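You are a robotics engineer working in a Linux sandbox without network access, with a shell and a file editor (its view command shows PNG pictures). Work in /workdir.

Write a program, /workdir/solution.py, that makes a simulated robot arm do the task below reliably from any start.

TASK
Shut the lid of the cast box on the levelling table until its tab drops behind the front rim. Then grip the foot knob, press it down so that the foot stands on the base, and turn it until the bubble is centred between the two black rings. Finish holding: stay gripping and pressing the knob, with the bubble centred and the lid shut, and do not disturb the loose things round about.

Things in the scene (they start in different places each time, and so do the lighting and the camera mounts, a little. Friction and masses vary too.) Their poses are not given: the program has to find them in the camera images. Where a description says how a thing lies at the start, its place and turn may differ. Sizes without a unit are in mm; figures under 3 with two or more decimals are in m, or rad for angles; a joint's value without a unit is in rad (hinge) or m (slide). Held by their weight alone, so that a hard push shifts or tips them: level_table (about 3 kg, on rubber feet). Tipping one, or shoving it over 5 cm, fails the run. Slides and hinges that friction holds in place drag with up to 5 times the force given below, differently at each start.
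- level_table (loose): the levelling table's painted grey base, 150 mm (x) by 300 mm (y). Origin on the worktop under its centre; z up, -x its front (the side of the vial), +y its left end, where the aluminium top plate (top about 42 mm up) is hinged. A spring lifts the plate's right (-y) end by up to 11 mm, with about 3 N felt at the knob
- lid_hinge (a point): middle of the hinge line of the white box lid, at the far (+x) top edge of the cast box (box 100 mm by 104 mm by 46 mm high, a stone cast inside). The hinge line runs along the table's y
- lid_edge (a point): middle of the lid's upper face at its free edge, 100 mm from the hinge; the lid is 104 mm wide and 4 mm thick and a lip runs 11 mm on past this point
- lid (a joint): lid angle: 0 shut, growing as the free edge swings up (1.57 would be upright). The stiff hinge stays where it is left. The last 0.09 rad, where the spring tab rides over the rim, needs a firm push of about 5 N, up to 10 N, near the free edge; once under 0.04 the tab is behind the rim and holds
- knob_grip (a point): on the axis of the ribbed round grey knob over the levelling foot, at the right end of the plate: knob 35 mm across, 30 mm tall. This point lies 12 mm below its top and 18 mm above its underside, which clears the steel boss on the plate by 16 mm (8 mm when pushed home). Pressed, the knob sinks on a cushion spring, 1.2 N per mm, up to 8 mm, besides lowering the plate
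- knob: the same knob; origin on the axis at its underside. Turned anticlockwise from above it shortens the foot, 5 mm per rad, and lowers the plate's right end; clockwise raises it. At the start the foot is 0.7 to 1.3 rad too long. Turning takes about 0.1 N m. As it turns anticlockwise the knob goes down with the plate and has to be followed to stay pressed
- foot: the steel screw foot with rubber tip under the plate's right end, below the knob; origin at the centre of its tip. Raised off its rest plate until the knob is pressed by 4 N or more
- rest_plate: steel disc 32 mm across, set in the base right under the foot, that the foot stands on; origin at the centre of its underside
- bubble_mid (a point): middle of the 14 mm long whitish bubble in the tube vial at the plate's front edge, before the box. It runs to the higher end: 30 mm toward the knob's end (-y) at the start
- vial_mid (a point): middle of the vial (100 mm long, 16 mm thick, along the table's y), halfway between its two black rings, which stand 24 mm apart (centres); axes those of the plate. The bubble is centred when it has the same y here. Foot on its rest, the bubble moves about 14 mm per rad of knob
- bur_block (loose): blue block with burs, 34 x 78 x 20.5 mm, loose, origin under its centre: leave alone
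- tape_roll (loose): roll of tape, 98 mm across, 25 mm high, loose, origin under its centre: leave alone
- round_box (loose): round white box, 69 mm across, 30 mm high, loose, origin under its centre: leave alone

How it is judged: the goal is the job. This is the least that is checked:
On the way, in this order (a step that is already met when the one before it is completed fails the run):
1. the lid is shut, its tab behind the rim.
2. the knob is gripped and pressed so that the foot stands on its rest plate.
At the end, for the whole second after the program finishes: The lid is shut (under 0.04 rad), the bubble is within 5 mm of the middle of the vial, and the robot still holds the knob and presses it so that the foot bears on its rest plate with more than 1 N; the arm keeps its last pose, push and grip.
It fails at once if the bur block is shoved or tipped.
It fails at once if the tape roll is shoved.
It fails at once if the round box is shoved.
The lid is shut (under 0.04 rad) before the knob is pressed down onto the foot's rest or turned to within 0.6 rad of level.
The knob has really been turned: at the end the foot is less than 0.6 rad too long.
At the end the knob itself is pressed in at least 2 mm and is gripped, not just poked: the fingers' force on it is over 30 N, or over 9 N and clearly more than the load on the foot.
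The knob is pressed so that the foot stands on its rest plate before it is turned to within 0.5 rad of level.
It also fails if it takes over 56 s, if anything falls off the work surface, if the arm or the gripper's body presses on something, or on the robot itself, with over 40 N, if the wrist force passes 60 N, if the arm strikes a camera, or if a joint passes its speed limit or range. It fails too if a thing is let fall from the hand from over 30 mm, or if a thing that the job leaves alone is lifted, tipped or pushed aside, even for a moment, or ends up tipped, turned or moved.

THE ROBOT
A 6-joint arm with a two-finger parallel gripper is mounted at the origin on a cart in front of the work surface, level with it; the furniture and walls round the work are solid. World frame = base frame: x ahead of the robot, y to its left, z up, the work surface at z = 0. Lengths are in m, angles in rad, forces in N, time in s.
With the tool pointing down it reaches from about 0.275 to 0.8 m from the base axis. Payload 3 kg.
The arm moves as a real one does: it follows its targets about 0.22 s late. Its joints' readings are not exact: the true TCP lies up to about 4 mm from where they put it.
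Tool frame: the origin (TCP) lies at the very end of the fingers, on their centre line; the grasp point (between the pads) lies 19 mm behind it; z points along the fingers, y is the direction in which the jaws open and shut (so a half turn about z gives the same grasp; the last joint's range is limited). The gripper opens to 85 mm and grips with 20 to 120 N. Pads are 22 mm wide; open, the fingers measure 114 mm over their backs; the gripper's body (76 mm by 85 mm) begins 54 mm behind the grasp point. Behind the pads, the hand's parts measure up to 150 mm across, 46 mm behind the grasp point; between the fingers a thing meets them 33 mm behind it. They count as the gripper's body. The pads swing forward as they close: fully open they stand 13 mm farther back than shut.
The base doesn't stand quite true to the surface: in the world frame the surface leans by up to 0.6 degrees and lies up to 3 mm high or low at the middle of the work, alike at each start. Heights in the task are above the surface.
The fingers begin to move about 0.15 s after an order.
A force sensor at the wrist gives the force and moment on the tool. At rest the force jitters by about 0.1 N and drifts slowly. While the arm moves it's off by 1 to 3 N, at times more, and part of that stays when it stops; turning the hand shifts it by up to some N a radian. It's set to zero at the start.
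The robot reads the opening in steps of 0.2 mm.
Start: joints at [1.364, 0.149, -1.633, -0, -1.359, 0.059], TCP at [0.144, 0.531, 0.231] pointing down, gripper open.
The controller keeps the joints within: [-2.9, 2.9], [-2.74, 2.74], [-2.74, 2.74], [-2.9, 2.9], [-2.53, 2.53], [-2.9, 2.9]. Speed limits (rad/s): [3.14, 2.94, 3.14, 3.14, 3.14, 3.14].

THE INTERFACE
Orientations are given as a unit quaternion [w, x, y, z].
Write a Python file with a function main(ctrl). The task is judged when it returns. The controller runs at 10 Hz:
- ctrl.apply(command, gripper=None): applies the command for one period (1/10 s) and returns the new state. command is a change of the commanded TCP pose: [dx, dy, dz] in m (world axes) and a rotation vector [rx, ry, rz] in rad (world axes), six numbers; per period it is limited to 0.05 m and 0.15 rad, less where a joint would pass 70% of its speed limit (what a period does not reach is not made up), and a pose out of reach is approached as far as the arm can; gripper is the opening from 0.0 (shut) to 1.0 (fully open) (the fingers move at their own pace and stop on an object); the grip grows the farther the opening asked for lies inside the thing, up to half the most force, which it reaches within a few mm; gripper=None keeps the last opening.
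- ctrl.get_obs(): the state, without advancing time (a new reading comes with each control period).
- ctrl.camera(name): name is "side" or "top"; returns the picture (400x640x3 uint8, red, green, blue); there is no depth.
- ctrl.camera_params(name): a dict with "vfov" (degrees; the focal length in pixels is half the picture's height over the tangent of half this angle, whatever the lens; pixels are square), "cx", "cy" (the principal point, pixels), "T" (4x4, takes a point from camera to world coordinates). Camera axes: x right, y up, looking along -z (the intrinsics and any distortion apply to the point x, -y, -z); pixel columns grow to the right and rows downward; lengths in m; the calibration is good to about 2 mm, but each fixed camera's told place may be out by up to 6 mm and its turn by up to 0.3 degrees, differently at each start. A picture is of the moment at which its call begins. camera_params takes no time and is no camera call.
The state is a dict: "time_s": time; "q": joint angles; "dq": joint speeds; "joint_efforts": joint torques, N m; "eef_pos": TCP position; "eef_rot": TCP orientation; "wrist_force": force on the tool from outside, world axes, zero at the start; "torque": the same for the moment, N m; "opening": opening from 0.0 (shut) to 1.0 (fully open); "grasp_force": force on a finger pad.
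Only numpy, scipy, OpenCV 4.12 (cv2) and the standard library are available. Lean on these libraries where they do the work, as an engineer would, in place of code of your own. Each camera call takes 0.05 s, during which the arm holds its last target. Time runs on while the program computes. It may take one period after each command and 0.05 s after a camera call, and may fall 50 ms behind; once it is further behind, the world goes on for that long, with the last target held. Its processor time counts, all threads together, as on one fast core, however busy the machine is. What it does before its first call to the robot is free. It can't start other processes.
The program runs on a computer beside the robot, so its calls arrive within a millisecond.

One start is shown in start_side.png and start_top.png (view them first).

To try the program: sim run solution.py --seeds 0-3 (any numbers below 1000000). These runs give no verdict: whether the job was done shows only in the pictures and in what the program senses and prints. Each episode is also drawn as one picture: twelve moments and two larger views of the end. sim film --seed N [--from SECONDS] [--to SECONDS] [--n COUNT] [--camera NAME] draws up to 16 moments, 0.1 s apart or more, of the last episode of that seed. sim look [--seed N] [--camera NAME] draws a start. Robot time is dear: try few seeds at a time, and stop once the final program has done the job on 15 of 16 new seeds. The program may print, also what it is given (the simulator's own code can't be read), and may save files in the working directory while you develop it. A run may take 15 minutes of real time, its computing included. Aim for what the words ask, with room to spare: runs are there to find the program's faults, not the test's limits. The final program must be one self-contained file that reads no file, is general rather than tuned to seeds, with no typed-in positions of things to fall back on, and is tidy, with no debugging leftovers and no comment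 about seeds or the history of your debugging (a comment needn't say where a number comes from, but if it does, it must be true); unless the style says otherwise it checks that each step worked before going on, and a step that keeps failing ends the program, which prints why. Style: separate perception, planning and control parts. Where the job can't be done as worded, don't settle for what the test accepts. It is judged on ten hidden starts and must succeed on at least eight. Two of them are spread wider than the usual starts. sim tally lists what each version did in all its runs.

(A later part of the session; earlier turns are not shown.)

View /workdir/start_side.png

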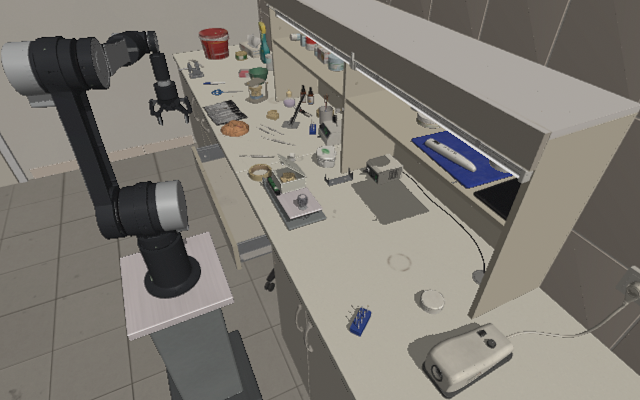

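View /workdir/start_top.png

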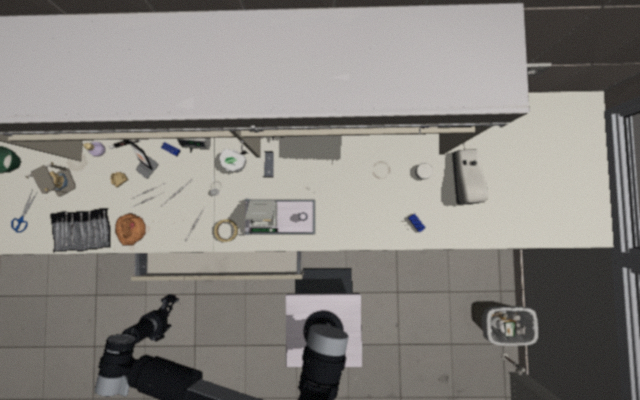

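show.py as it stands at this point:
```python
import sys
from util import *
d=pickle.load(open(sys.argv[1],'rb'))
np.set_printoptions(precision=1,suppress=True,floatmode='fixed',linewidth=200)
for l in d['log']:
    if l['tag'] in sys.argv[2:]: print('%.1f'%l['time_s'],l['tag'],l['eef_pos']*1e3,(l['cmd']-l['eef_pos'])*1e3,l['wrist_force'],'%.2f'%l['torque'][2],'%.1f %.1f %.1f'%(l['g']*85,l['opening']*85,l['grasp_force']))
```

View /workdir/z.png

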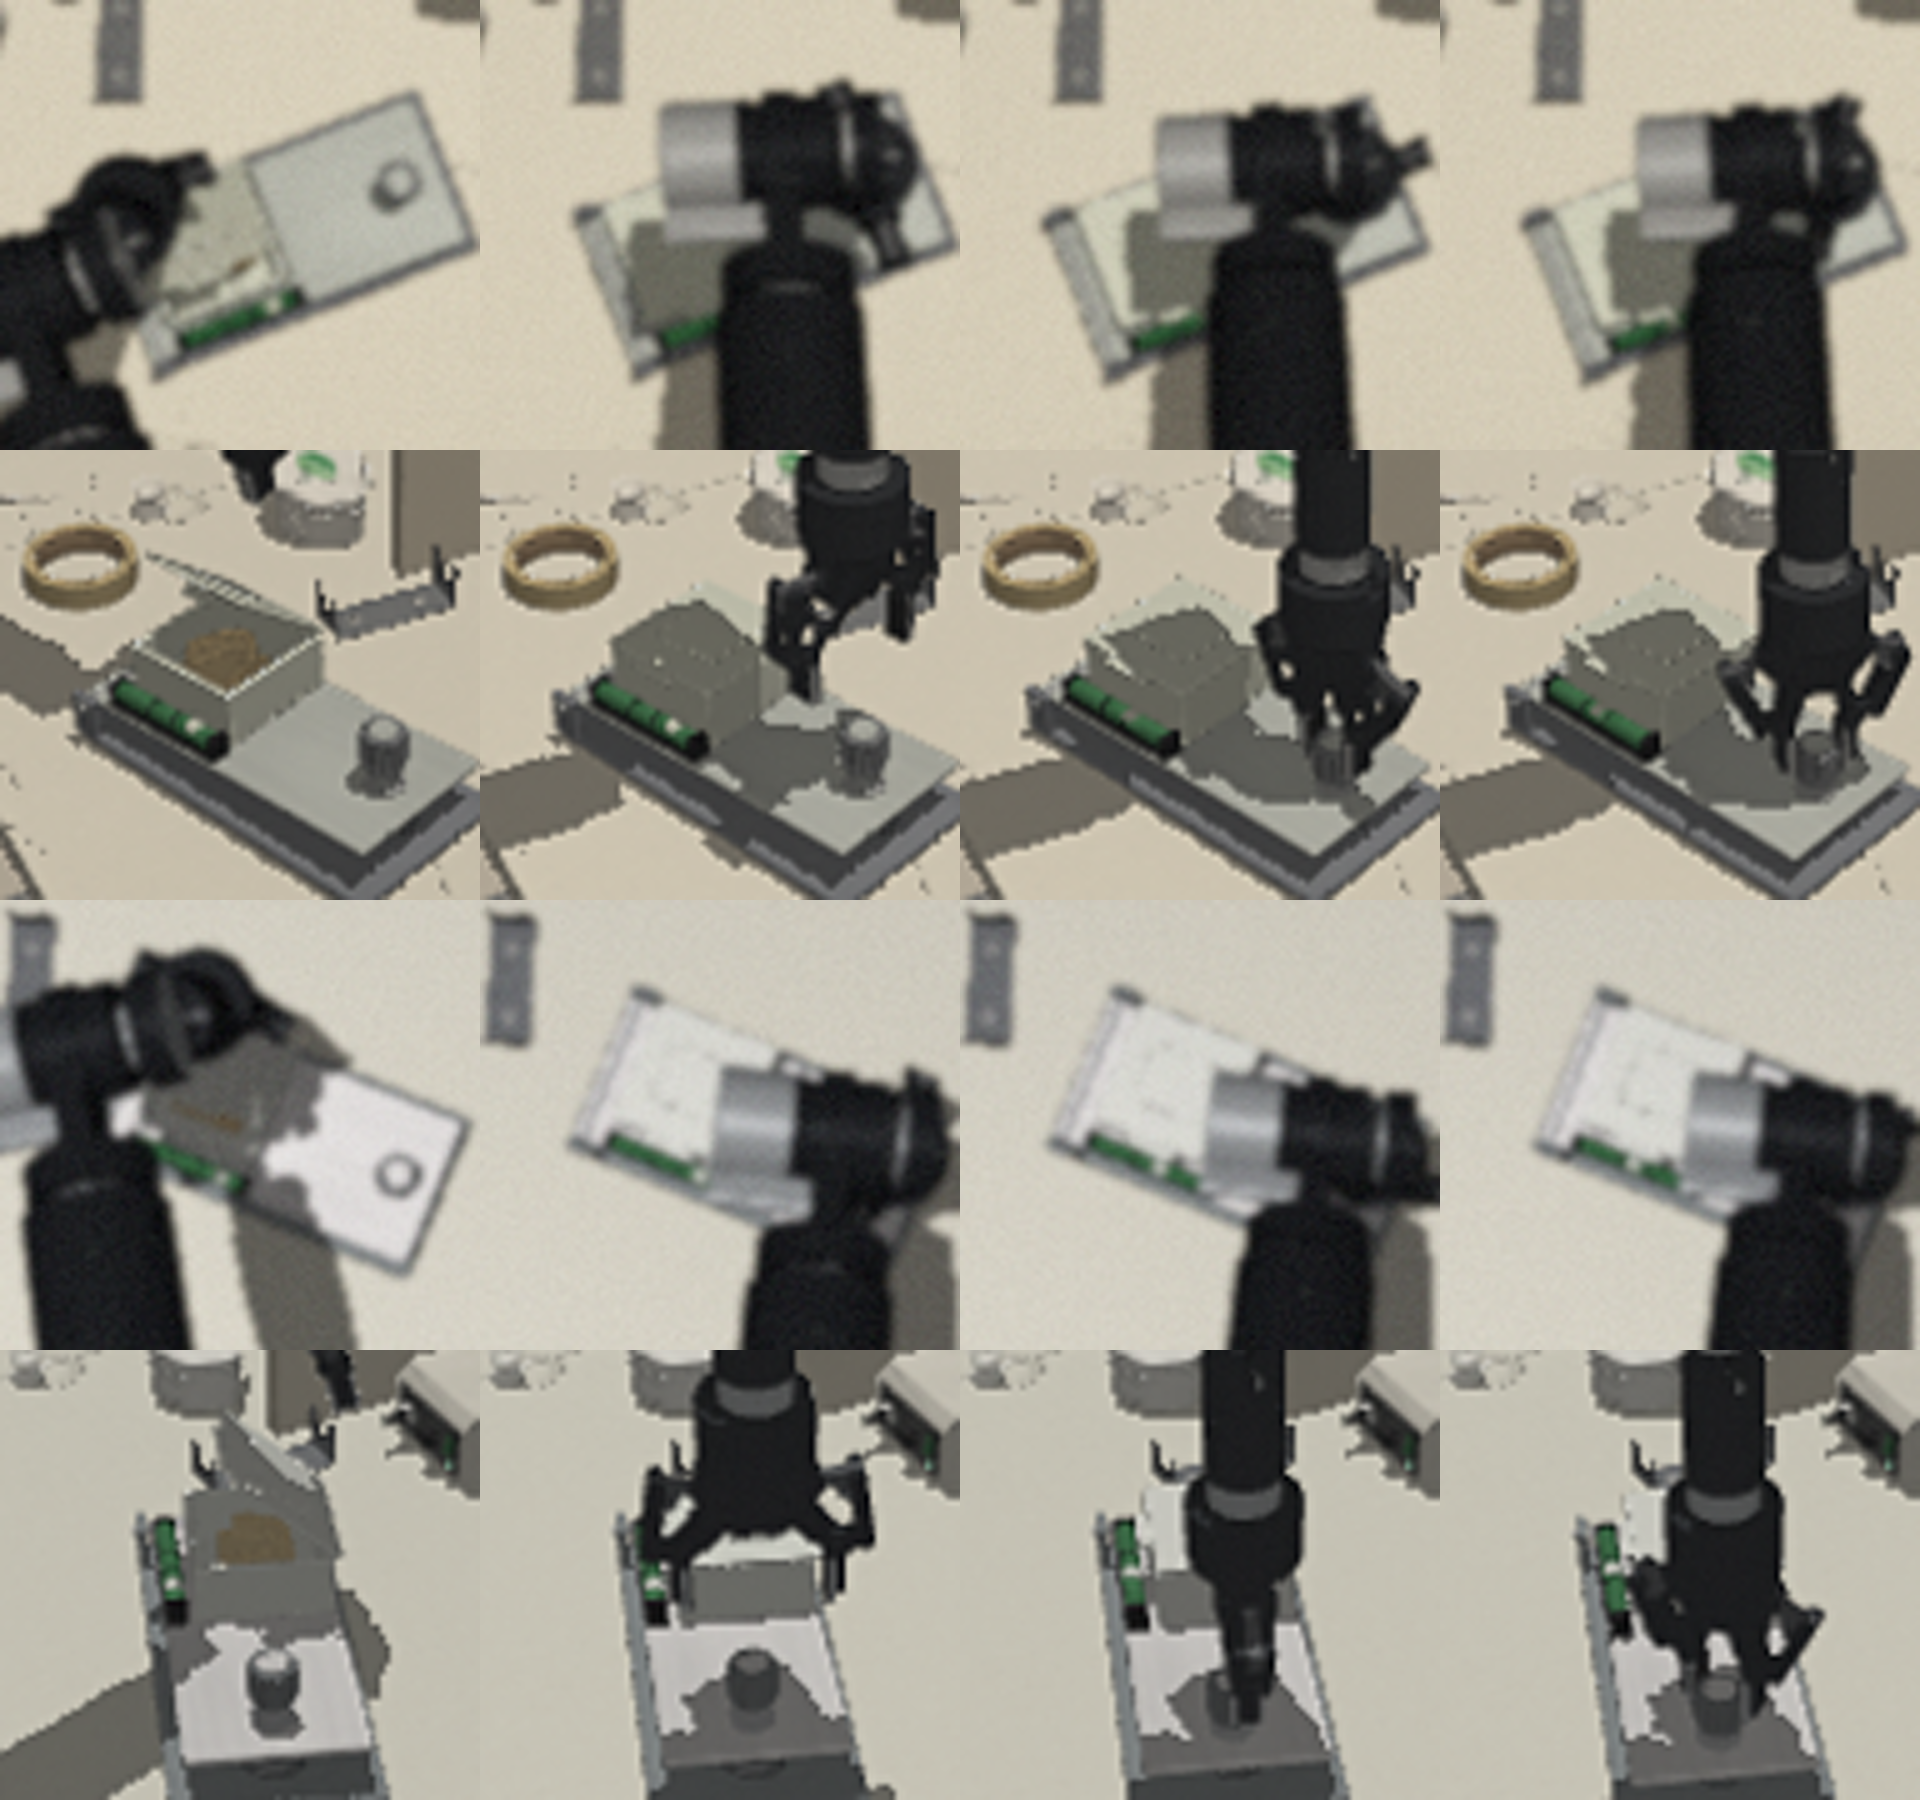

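```bash
cd /workdir; python3 show.py data/e_0.538_0.094.pkl  press probe cen grip down up turn | awk '!($2=="probe" && $(NF-1)>47)' | awk '!($2=="turn" && NR%3)'; python3 show.py data/e_0.538_0.094.pkl go rot| awk 'NR%3==0'
```

```text
7.4 press [508.5 163.6 118.2] [-0.5 -0.8 -2.8] [-0.7 -0.8  0.9] -0.02 0.0 0.0 0.3
7.5 press [508.2 163.5 117.1] [-0.2 -0.7 -2.3] [-0.9 -0.4  1.1] -0.01 0.0 0.0 0.3
7.6 press [508.0 163.5 116.2] [-0.0 -0.6 -2.0] [-0.8 -0.2  0.8] -0.00 0.0 0.0 0.3
7.7 press [508.1 163.3 115.5] [-0.1 -0.4 -1.9] [-0.9  0.2  0.9] 0.03 0.0 -0.0 0.3
7.8 press [508.1 163.2 114.9] [-0.1 -0.3 -1.9] [-1.0  0.0  1.3] 0.01 0.0 -0.0 0.3
7.9 press [508.1 163.1 114.2] [-0.1 -0.3 -1.8] [-0.9 -0.2  0.9] 0.01 0.0 -0.0 0.3
8.0 press [508.1 163.1 113.6] [-0.1 -0.3 -1.8] [-0.8 -0.2  1.2] -0.02 0.0 -0.0 0.3
8.1 press [508.1 163.2 113.0] [-0.1 -0.3 -1.8] [-1.0 -0.2  1.2] -0.01 0.0 -0.0 0.3
8.2 press [508.1 163.1 112.4] [-0.1 -0.3 -1.8] [-0.7  0.1  0.8] -0.01 0.0 -0.0 0.3
8.3 press [508.1 163.1 111.8] [-0.1 -0.3 -1.8] [-1.0 -0.1  1.1] -0.01 0.0 0.0 0.3
8.4 press [508.1 163.2 111.2] [-0.1 -0.3 -1.8] [-0.7 -0.3  1.0] -0.01 0.0 0.0 0.3
8.5 press [508.1 163.1 110.6] [-0.1 -0.3 -1.7] [-0.8 -0.3  0.8] 0.00 0.0 0.0 0.3
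8.6 press [508.1 163.1 110.0] [-0.1 -0.3 -1.8] [-1.2  0.1  0.7] -0.00 0.0 0.0 0.3
8.7 press [508.1 163.2 109.4] [-0.1 -0.3 -1.8] [-1.0 -0.3  0.7] -0.00 0.0 0.0 0.3
8.8 press [508.1 163.2 108.8] [-0.1 -0.3 -1.8] [-1.0 -0.3  0.7] 0.00 0.0 0.0 0.3
8.9 press [508.1 163.2 108.2] [-0.1 -0.3 -1.8] [-1.2 -0.3  0.8] -0.01 0.0 0.0 0.3
9.0 press [508.1 163.1 107.6] [-0.1 -0.3 -1.8] [-1.1 -0.3  0.7] -0.00 0.0 0.0 0.3
9.1 press [508.1 163.2 107.0] [-0.1 -0.3 -1.8] [-1.0 -0.4  0.7] -0.00 0.0 0.0 0.3
9.2 press [508.1 163.2 106.4] [-0.1 -0.3 -1.8] [-0.8 -0.3  1.0] -0.00 0.0 0.0 0.3
9.3 press [508.1 163.2 105.8] [-0.1 -0.3 -1.8] [-0.8 -0.1  0.9] -0.00 0.0 0.0 0.3
9.4 press [508.1 163.2 105.2] [-0.1 -0.3 -1.8] [-1.1 -0.2  0.6] -0.01 0.0 0.0 0.3
9.5 press [508.1 163.2 104.6] [-0.1 -0.3 -1.8] [-0.9 -0.3  0.6] -0.01 0.0 0.0 0.3
9.6 press [508.1 163.2 104.0] [-0.1 -0.3 -1.8] [-1.0 -0.1  1.0] -0.00 0.0 0.0 0.3
9.7 press [508.1 163.2 103.4] [-0.1 -0.3 -1.8] [-1.0 -0.4  1.4] -0.01 0.0 0.0 0.5
9.8 press [508.0 163.1 102.8] [-0.0 -0.3 -1.8] [-2.1 -1.0  3.2] -0.02 0.0 0.0 1.3
9.9 press [508.0 163.1 102.3] [-0.0 -0.3 -1.9] [-2.6 -1.3  3.1] -0.02 0.0 0.0 1.4
10.0 press [508.0 163.1 101.6] [ 0.1 -0.2 -1.8] [-2.4 -1.4  2.6] -0.03 0.0 0.0 1.3
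10.1 press [508.0 163.1 100.9] [ 0.0 -0.3 -1.7] [-1.9 -1.2  2.1] -0.03 0.0 0.0 1.0
10.2 press [508.1 163.2 100.3] [-0.1 -0.3 -1.7] [-1.3 -0.7  1.8] -0.02 0.0 0.0 0.7
10.3 press [508.1 163.2  99.7] [-0.1 -0.3 -1.7] [-0.7 -0.7  1.0] -0.01 0.0 0.0 0.4
10.4 press [508.2 163.2  99.1] [-0.1 -0.3 -1.7] [-0.6 -0.2  0.4] -0.00 0.0 0.0 0.2
10.5 press [508.2 163.2  98.6] [-0.1 -0.3 -1.7] [-0.3 -0.1  0.2] 0.00 0.0 0.0 0.1
10.6 press [508.2 163.2  98.0] [-0.1 -0.3 -1.8] [-0.1 -0.0  0.1] 0.01 0.0 0.0 0.1
10.7 press [508.1 163.2  97.4] [-0.1 -0.3 -1.8] [-0.5 -0.3  0.5] -0.00 0.0 0.0 0.2
10.8 press [508.1 163.2  96.8] [-0.1 -0.3 -1.8] [-0.8 -0.3  0.7] -0.02 0.0 0.0 0.3
10.9 press [508.2 163.2  96.4] [-0.1 -0.3 -2.0] [-1.9 -1.2  5.1] -0.02 0.0 0.0 2.4
11.0 press [508.2 163.2  96.0] [-0.2 -0.3 -2.2] [-2.5 -3.8  7.3] -0.11 0.0 0.0 3.6
11.1 press [508.3 163.2  95.7] [-0.3 -0.3 -2.5] [-3.1 -6.3 10.4] -0.21 0.0 0.0 5.1
11.2 press [508.4 162.9  95.3] [-0.4 -0.0 -2.7] [-3.5 -7.2 11.5] -0.23 0.0 0.0 5.6
11.3 press [508.6 162.8  94.9] [-0.5  0.1 -2.9] [-4.3 -9.5 14.2] -0.33 0.0 0.0 7.1
11.4 press [508.6 162.7  94.5] [-0.6  0.2 -3.1] [ -5.3 -11.1  17.9] -0.36 0.0 0.0 9.0
11.5 press [508.7 162.7  94.3] [-0.7  0.2 -2.9] [ -7.5 -11.9  22.3] -0.37 0.0 0.0 11.2
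11.6 press [508.8 162.7  94.2] [-0.8  0.2 -2.8] [ -8.8 -12.2  24.8] -0.36 0.0 0.0 12.3
11.7 press [508.8 162.6  94.2] [-0.8  0.2 -2.7] [ -9.4 -12.5  25.6] -0.36 0.0 0.0 12.8
11.8 press [508.8 162.7  94.1] [-0.8  0.2 -2.7] [ -9.6 -12.6  25.9] -0.35 0.0 0.0 12.9
21.0 probe [574.8  -4.2  76.6] [-0.1 -0.2 -0.6] [0.2 0.1 0.1] -0.00 45.5 46.9 0.0
21.1 probe [574.7  -4.2  76.6] [-0.1 -0.2 -0.6] [0.3 0.1 0.1] -0.01 44.2 45.5 0.0
21.2 probe [574.8  -4.2  76.6] [-0.1 -0.2 -0.6] [0.3 0.2 0.1] 0.00 42.9 44.1 0.0
21.3 probe [574.8  -4.2  76.6] [-0.1 -0.2 -0.6] [0.3 0.1 0.1] -0.00 41.6 42.9 0.0
21.4 probe [574.8  -4.1  76.6] [-0.1 -0.2 -0.6] [0.3 0.2 0.1] -0.01 40.4 41.6 0.0
21.5 probe [574.8  -4.2  76.6] [-0.1 -0.2 -0.6] [0.2 0.1 0.2] -0.00 39.1 40.4 0.0
21.6 probe [574.8  -4.2  76.6] [-0.1 -0.2 -0.6] [0.2 0.0 0.1] -0.00 37.8 39.0 0.0
21.7 probe [574.8  -4.2  76.6] [-0.1 -0.2 -0.6] [0.3 0.0 0.2] -0.00 36.5 37.9 0.0
21.8 probe [574.7  -4.1  76.5] [-0.1 -0.2 -0.5] [0.3 0.1 0.2] -0.02 35.3 36.5 0.0
21.9 probe [574.8  -4.2  76.6] [-0.1 -0.2 -0.6] [0.4 0.2 0.2] -0.01 34.0 35.3 0.0
22.0 probe [574.8  -4.2  76.5] [-0.1 -0.2 -0.5] [0.3 0.0 0.2] -0.00 32.7 33.9 0.0
22.1 probe [574.7  -4.2  76.5] [-0.0 -0.2 -0.5] [-2.4 -0.9  0.2] -0.01 31.4 32.8 1.6
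22.2 cen [574.7  -4.2  76.5] [-1.0 -0.6 -0.5] [-2.7 -1.3  0.7] -0.02 59.5 31.9 25.4
22.3 cen [574.2  -4.2  76.1] [-0.6 -0.6 -0.1] [0.5 0.2 0.5] -0.01 59.5 37.9 0.0
22.4 cen [573.6  -4.2  75.5] [ 0.0 -0.6  0.5] [0.2 0.5 0.2] 0.00 59.5 52.4 0.0
22.5 cen [573.3  -4.2  75.3] [ 0.3 -0.6  0.7] [0.1 0.3 0.2] -0.00 59.5 59.6 0.0
26.8 probe [573.9  -5.5  76.5] [-0.3  0.7 -0.5] [-0.3 -0.1  0.0] -0.01 45.6 46.9 0.0
26.9 probe [573.9  -5.5  76.5] [-0.3  0.7 -0.5] [-0.2  0.2  0.1] 0.00 44.3 45.5 0.0
27.0 probe [573.9  -5.4  76.6] [-0.3  0.7 -0.6] [-0.1 -0.0 -0.0] 0.00 43.0 44.3 0.0
27.1 probe [573.9  -5.5  76.5] [-0.3  0.7 -0.5] [-0.2 -0.0 -0.2] 0.01 41.7 42.9 0.0
27.2 probe [574.0  -5.5  76.6] [-0.3  0.8 -0.6] [ 0.8 -2.7  0.2] -0.01 40.5 41.8 1.4
27.3 cen [574.0  -5.7  76.6] [-1.6  4.1 -0.6] [ 3.0 -9.0  0.5] -0.02 59.5 40.6 5.1
27.4 cen [573.9  -4.7  76.8] [-1.5  3.1 -0.8] [-0.2 -0.1  0.4] 0.01 59.5 46.4 0.0
27.5 cen [573.1  -2.6  76.7] [-0.6  1.0 -0.7] [-0.6 -0.2  0.2] -0.00 59.5 59.1 0.0
27.6 cen [572.7  -1.6  76.6] [-0.2  0.0 -0.6] [-0.2  0.1 -0.0] 0.01 59.5 59.6 0.0
27.7 grip [572.6  -1.4  76.6] [-0.2 -0.2 -0.6] [-0.3 -0.1  0.0] -0.01 42.5 59.6 0.0
27.8 grip [572.6  -1.4  76.6] [-0.1 -0.2 -0.6] [-0.4 -0.1 -0.2] 0.01 40.8 53.6 0.0
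27.9 grip [572.7  -1.7  76.8] [-0.2  0.1 -0.8] [ 0.4 -2.3  1.3] -0.00 39.1 41.3 1.7
28.0 grip [572.7  -1.8  76.9] [-0.3  0.2 -0.9] [ 2.1 -7.4  0.3] -0.01 37.4 39.3 4.1
28.1 grip [572.8  -2.0  76.9] [-0.4  0.4 -0.9] [  5.7 -16.5   1.2] -0.03 35.7 37.6 9.1
28.2 grip [572.8  -1.9  76.9] [-0.4  0.3 -0.9] [  4.3 -12.3   0.9] -0.02 34.0 36.0 7.1
28.3 grip [572.9  -2.0  76.9] [-0.4  0.4 -0.9] [  6.2 -17.2   1.5] -0.03 32.3 34.2 9.2
28.4 grip [572.8  -1.9  76.9] [-0.4  0.3 -0.9] [  5.0 -14.0   1.4] -0.02 30.6 32.6 13.4
28.5 grip [572.8  -1.9  76.9] [-0.4  0.3 -0.9] [  4.6 -12.9   2.0] -0.02 28.9 31.4 42.9
28.6 grip [572.8  -1.9  76.9] [-0.4  0.3 -0.9] [  4.6 -13.3   2.1] -0.02 27.2 30.9 59.0
28.7 grip [572.8  -1.9  76.9] [-0.4  0.3 -0.9] [  4.6 -13.2   1.9] -0.02 17.0 30.9 59.0
28.8 grip [572.8  -1.9  76.9] [-0.4  0.3 -0.9] [  4.5 -13.2   2.1] -0.02 17.0 30.9 59.0
28.9 grip [572.8  -1.9  76.9] [-0.4  0.3 -0.9] [  4.6 -13.1   2.0] -0.03 17.0 30.9 59.0
29.0 down [572.8  -1.9  76.9] [-0.4  0.4 -1.5] [  4.6 -13.2   2.1] -0.03 17.0 30.9 59.0
29.1 down [572.8  -1.9  76.9] [-0.4  0.4 -2.1] [  4.5 -13.1   1.9] -0.02 17.0 30.9 59.0
29.2 down [572.8  -1.9  76.9] [-0.4  0.3 -2.7] [  4.6 -13.2   2.1] -0.02 17.0 30.9 59.0
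29.3 down [572.8  -1.9  76.9] [-0.4  0.4 -3.3] [  4.6 -13.2   1.9] -0.02 17.0 30.9 59.0
29.4 down [572.8  -1.9  76.9] [-0.4  0.3 -3.9] [  4.6 -13.1   1.9] -0.02 17.0 30.9 59.0
29.5 down [572.9  -1.9  76.9] [-0.5  0.3 -4.5] [  1.9 -12.8   2.0] -0.01 17.0 30.9 59.0
29.6 down [572.9  -1.9  76.7] [-0.5  0.3 -4.9] [  3.0 -13.0   2.4] -0.02 17.0 30.9 59.0
29.7 down [572.9  -2.0  76.3] [-0.5  0.4 -5.1] [  2.6 -13.2   2.6] -0.04 17.0 30.9 59.1
29.8 down [573.0  -1.9  76.2] [-0.5  0.3 -5.6] [  1.7 -13.4   2.9] -0.01 17.0 30.9 59.1
29.9 down [573.0  -1.9  76.0] [-0.6  0.3 -6.0] [  1.4 -13.5   2.9] -0.02 17.0 30.9 59.1
30.0 down [573.1  -1.9  75.8] [-0.6  0.3 -6.4] [  1.0 -13.6   3.0] -0.03 17.0 30.9 59.2
30.1 down [573.1  -1.9  75.6] [-0.6  0.3 -6.8] [  0.2 -13.9   3.3] -0.05 17.0 30.9 59.2
30.2 down [573.1  -1.9  75.4] [-0.7  0.3 -7.2] [ -0.2 -14.1   3.1] -0.04 17.0 30.9 59.2
30.3 down [573.1  -1.9  75.2] [-0.7  0.3 -7.6] [ -0.4 -14.2   3.4] -0.04 17.0 30.9 59.2
30.4 down [573.2  -2.0  75.1] [-0.7  0.4 -8.1] [ -0.8 -14.3   3.3] -0.05 17.0 30.9 59.2
30.5 down [573.2  -2.0  74.7] [-0.7  0.4 -8.3] [ -0.6 -15.0   3.6] -0.05 17.0 30.9 59.2
30.6 down [573.2  -2.0  73.8] [-0.8  0.4 -8.0] [ -0.3 -16.4   4.0] -0.06 17.0 30.9 59.2
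30.7 down [573.2  -2.0  73.2] [-0.8  0.4 -8.0] [ -0.6 -17.4   4.1] -0.06 17.0 30.9 59.2
30.8 down [573.3  -2.0  72.7] [-0.8  0.5 -8.1] [ -0.5 -18.5   4.7] -0.05 17.0 30.9 59.2
30.9 down [573.3  -2.0  72.1] [-0.8  0.4 -8.1] [ -0.5 -19.4   4.8] -0.06 17.0 30.9 59.2
31.0 down [573.3  -2.0  71.5] [-0.9  0.4 -8.1] [ -0.3 -16.5   4.6] -0.04 17.0 30.9 59.0
31.1 down [573.3  -2.0  70.9] [-0.9  0.4 -8.1] [ -0.1 -17.1   4.6] -0.05 17.0 30.9 59.0
31.2 down [573.3  -2.0  70.3] [-0.9  0.4 -8.1] [ -0.4 -17.6   5.1] -0.04 17.0 30.9 59.0
31.3 down [573.4  -2.0  69.8] [-0.9  0.4 -8.2] [ -0.4 -18.8   5.4] -0.04 17.0 30.9 59.0
31.4 down [573.4  -2.0  69.2] [-1.0  0.5 -8.2] [ -0.5 -19.7   5.7] -0.06 17.0 30.9 59.0
31.5 down [573.4  -2.0  68.6] [-1.0  0.4 -8.2] [ -0.8 -16.3   5.9] -0.04 17.0 30.9 58.9
31.6 down [573.5  -2.0  68.1] [-1.0  0.4 -8.3] [ -0.8 -16.7   6.1] -0.03 17.0 30.9 59.0
31.7 down [573.5  -2.0  67.5] [-1.0  0.4 -8.3] [ -1.2 -17.1   6.9] -0.03 17.0 30.9 59.0
31.8 down [573.5  -2.0  67.0] [-1.1  0.4 -8.4] [ -1.2 -17.3   7.4] -0.04 17.0 30.9 59.1
31.9 down [573.5  -2.0  66.4] [-1.1  0.4 -8.4] [ -1.3 -17.7   7.8] -0.02 17.0 30.9 59.2
32.0 down [573.5  -2.0  65.9] [-1.1  0.4 -8.5] [ -1.5 -17.9   8.6] -0.02 17.0 30.9 59.2
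32.1 down [573.5  -2.0  65.4] [-1.1  0.4 -8.6] [ -1.7 -18.2   8.9] -0.02 17.0 30.9 59.3
32.2 down [573.6  -2.0  64.9] [-1.1  0.4 -8.7] [ -1.9 -18.7  10.1] -0.02 17.0 30.9 59.4
32.3 down [573.6  -2.0  64.6] [-1.2  0.4 -9.0] [ -3.0 -19.0  14.6] -0.03 17.0 30.9 59.8
32.4 down [573.7  -2.0  64.3] [-1.2  0.4 -8.7] [ -4.0 -19.0  17.9] -0.03 17.0 30.9 60.1
32.5 down [573.7  -2.0  64.2] [-1.3  0.4 -8.6] [ -4.7 -19.1  20.0] -0.02 17.0 30.9 60.3
32.6 down [573.7  -2.0  64.2] [-1.3  0.4 -8.6] [ -5.0 -19.2  20.5] -0.02 17.0 30.9 60.4
32.7 down [573.7  -2.0  64.2] [-1.3  0.4 -8.6] [ -5.2 -19.1  21.0] -0.03 17.0 30.9 60.4
32.8 up [573.7  -2.0  64.2] [-1.3  0.4 -7.1] [ -5.2 -19.1  21.1] -0.02 17.0 30.9 60.4
32.9 up [573.7  -2.0  64.1] [-1.3  0.4 -5.5] [ -5.2 -19.1  20.9] -0.02 17.0 30.9 60.4
33.0 up [573.7  -2.0  64.1] [-1.3  0.4 -5.5] [ -5.2 -19.2  21.1] -0.02 17.0 30.9 60.4
33.1 up [573.7  -2.0  64.1] [-1.3  0.4 -5.5] [ -5.2 -19.1  21.0] -0.03 17.0 30.9 60.4
33.2 up [573.7  -2.0  64.1] [-1.3  0.4 -5.5] [ -5.2 -19.2  21.1] -0.03 17.0 30.9 60.4
33.3 up [573.7  -2.0  64.1] [-1.3  0.4 -5.5] [ -5.2 -19.1  21.0] -0.02 17.0 30.9 60.4
33.4 up [573.7  -2.0  64.1] [-1.3  0.4 -5.5] [ -5.3 -19.2  21.1] -0.04 17.0 30.9 60.4
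33.6 turn [573.7  -2.0  64.1] [-1.3  0.4 -5.8] [ -5.3 -19.2  21.0] -0.02 17.0 30.9 60.4
33.9 turn [573.6  -2.0  64.0] [-1.2  0.5 -6.4] [ -4.1 -21.3  14.2] -0.12 17.0 30.9 59.7
34.2 turn [573.7  -2.0  64.0] [-1.2  0.4 -6.7] [ -2.4 -18.5   9.4] -0.14 17.0 30.9 59.1
34.5 turn [573.6  -2.0  64.0] [-1.2  0.4 -6.6] [ -1.9 -18.9   9.4] -0.14 17.0 30.9 59.1
34.9 turn [573.7  -2.0  64.0] [-1.2  0.4 -6.9] [ -1.9 -19.4   9.3] -0.13 17.0 30.9 59.1
35.2 turn [573.7  -2.0  64.0] [-1.2  0.5 -7.7] [ -1.9 -21.5   8.5] -0.14 17.0 30.9 59.0
35.5 turn [573.7  -2.0  64.0] [-1.2  0.4 -7.9] [ -0.1 -19.7   8.4] -0.14 17.0 30.9 58.8
35.8 turn [573.7  -2.0  64.0] [-1.2  0.4 -7.9] [ -0.5 -19.5   8.1] -0.14 17.0 30.9 58.8
36.2 turn [573.7  -2.0  64.0] [-1.2  0.4 -8.2] [ -0.8 -19.7   8.0] -0.14 17.0 30.9 58.8
36.5 turn [573.7  -2.0  63.1] [-1.3  0.4 -8.0] [ -0.2 -17.6   8.3] -0.14 17.0 30.9 58.8
36.8 turn [573.8  -2.0  62.5] [-1.4  0.4 -7.7] [ -0.4 -18.0   7.5] -0.14 17.0 30.9 58.8
37.1 turn [573.8  -2.0  62.4] [-1.4  0.4 -7.6] [  0.2 -17.2   8.4] -0.14 17.0 30.9 58.7
37.5 turn [573.8  -1.9  62.4] [-1.4  0.4 -7.8] [  0.4 -17.0   8.3] -0.13 17.0 30.9 58.7
37.8 turn [573.8  -2.0  62.0] [-1.4  0.4 -8.2] [  0.7 -19.4   8.5] -0.14 17.0 30.9 58.7
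38.1 turn [573.9  -2.0  61.1] [-1.4  0.4 -7.5] [  1.6 -18.3   8.2] -0.13 17.0 30.9 58.7
38.4 turn [573.9  -2.0  61.0] [-1.5  0.4 -7.4] [  2.2 -19.1   8.3] -0.14 17.0 30.9 58.7
38.8 turn [573.9  -2.0  61.0] [-1.5  0.4 -7.4] [  2.3 -19.2   8.4] -0.13 17.0 30.9 58.7
39.1 turn [573.9  -2.0  61.0] [-1.5  0.4 -7.4] [  2.2 -19.1   8.5] -0.12 17.0 30.9 58.7
39.4 turn [573.9  -2.0  61.0] [-1.5  0.4 -7.4] [  2.2 -19.1   8.4] -0.13 17.0 30.9 58.7
39.7 turn [573.9  -2.0  61.0] [-1.4  0.4 -7.4] [  2.2 -19.0   8.4] -0.14 17.0 30.9 58.7
0.6 go [145.2 529.7 230.7] [12.1 -9.4  0.3] [-0.3  0.7 -0.0] -0.01 0.0 66.0 0.0
0.9 go [167.0 512.5 231.4] [ 25.3 -19.9   0.1] [-0.3  0.7  0.0] -0.00 0.0 20.1 0.0
1.2 go [208.4 480.6 232.4] [ 35.1 -28.5  -0.1] [-0.2  0.3 -0.6] 0.01 0.0 0.0 0.0
1.5 go [262.9 437.9 233.4] [ 42.4 -34.5  -0.1] [-0.4  0.1 -0.3] -0.01 0.0 0.0 0.0
1.8 go [326.1 388.2 234.5] [ 45.8 -37.5  -0.2] [-1.4  1.3  1.6] -0.00 0.0 0.0 0.0
2.1 go [392.3 335.5 236.0] [ 45.2 -36.6  -0.6] [-0.3  0.5 -0.4] 0.00 0.0 0.0 0.0
2.4 go [454.4 281.4 237.3] [ 42.0 -29.1  -1.1] [ 0.2 -1.0  1.5] 0.01 0.0 0.0 0.0
2.7 go [509.2 237.4 238.5] [ 33.7 -21.7  -1.5] [-0.2 -1.2  0.9] 0.00 0.0 0.0 0.0
3.0 go [550.9 206.4 239.0] [ 20.2 -13.1  -1.6] [-1.2 -0.5 -0.3] -0.01 0.0 0.0 0.0
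3.3 go [573.0 191.3 237.7] [ 4.0 -2.6 -4.6] [-0.5  0.1 -0.2] -0.00 0.0 0.0 0.0
3.6 go [580.2 190.5 225.1] [ -3.2  -1.9 -32.0] [-0.3 -0.1 -0.7] -0.00 0.0 0.0 0.0
3.9 go [577.2 189.1 186.1] [-0.2 -0.4 -8.6] [-1.1  0.1 -0.8] 0.00 0.0 0.0 0.0
4.2 go [577.3 189.1 179.1] [-0.3 -0.4 -1.6] [-0.5 -0.0 -0.1] 0.00 0.0 0.0 0.0
13.3 go [503.9 160.9  99.4] [ 4.1  2.0 32.9] [-0.4  0.6 -1.1] -0.01 0.0 0.0 0.0
13.6 go [508.7 162.6 134.8] [ 0.3 -2.2  3.7] [-0.5 -0.6  0.1] 0.01 85.0 6.0 0.0
13.9 go [510.0 160.0 140.5] [  3.7 -11.2  -2.6] [-0.1 -0.0 -0.1] 0.01 85.0 50.3 0.0
14.2 go [516.3 146.3 142.7] [  4.9 -16.6  -5.8] [ 0.0 -0.0  1.2] 0.01 85.0 85.0 0.0
14.5 go [524.7 125.7 141.7] [  6.1 -20.0  -6.1] [-0.9  1.4 -1.5] 0.00 85.0 85.0 0.0
14.8 go [534.8 101.0 140.5] [  6.6 -21.7  -6.2] [ 0.6 -0.2 -0.1] -0.01 85.0 85.0 0.0
15.1 go [545.4  75.3 139.2] [  6.5 -22.6  -6.2] [-0.5 -0.9  0.4] 0.01 85.0 85.0 0.0
15.4 go [555.6  51.1 137.7] [  5.9 -22.3  -5.9] [ 0.7 -0.0  0.6] 0.00 85.0 85.0 0.0
15.7 go [564.7  28.5 136.4] [  4.4 -18.8  -5.7] [-0.4 -0.6 -1.0] -0.00 85.0 85.0 0.0
16.0 go [571.4  11.5 135.4] [  2.2 -13.5  -5.3] [ 0.7 -0.6  0.3] -0.01 85.0 85.0 0.0
16.4 go [574.8  -1.5 132.0] [-0.1 -2.9 -6.0] [0.3 0.5 0.2] -0.01 85.0 85.0 0.0
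16.7 go [578.2  -3.6 118.6] [ -3.5  -0.7 -28.6] [0.8 0.6 0.5] 0.00 85.0 85.0 0.0
17.0 go [574.7  -4.1  83.8] [-0.0 -0.3 -7.8] [0.2 0.4 0.1] -0.00 85.0 85.0 0.0
17.3 go [575.0  -4.1  77.4] [-0.3 -0.2 -1.4] [0.2 0.5 0.0] -0.01 85.0 85.0 0.0
17.6 rot [574.8  -4.2  76.7] [-0.2 -0.2 -0.7] [0.3 0.4 0.2] -0.01 85.0 85.0 0.0
17.9 rot [574.8  -4.2  76.6] [-0.1 -0.2 -0.6] [0.3 0.6 0.0] -0.01 85.0 85.0 0.0
22.8 rot [573.2  -4.2  75.2] [ 0.5 -0.5  0.8] [0.2 0.5 0.2] -0.02 59.5 59.6 0.0
23.1 rot [573.1  -5.0  75.1] [0.5 0.3 0.9] [-0.2  0.7 -0.7] -0.01 59.5 59.6 0.0
23.4 rot [573.0  -5.1  75.0] [0.6 0.3 1.0] [ 0.0 -0.1  0.2] -0.01 59.5 59.6 0.0
23.7 rot [573.3  -5.1  74.9] [0.4 0.3 1.1] [ 0.3  0.5 -0.3] -0.00 59.5 59.6 0.0
24.0 rot [573.2  -5.1  74.9] [0.4 0.3 1.1] [0.5 1.3 0.0] -0.02 59.5 59.6 0.0
24.3 rot [573.0  -5.1  74.7] [0.6 0.3 1.3] [ 0.7 -0.5  0.4] 0.00 59.5 59.6 0.0
24.6 rot [572.9  -5.1  74.7] [0.7 0.3 1.3] [-0.6 -0.0 -0.2] -0.00 59.5 59.6 0.0
24.9 rot [572.9  -5.1  74.6] [0.7 0.3 1.4] [ 0.2  0.1 -0.6] -0.01 59.5 59.6 0.0
25.2 rot [572.8  -5.1  74.6] [0.8 0.3 1.4] [-0.1  0.0  0.2] 0.00 59.5 59.6 0.0
25.5 rot [573.6  -5.5  75.7] [0.0 0.7 0.3] [-0.4 -0.0 -0.4] -0.00 59.5 59.6 0.0
```

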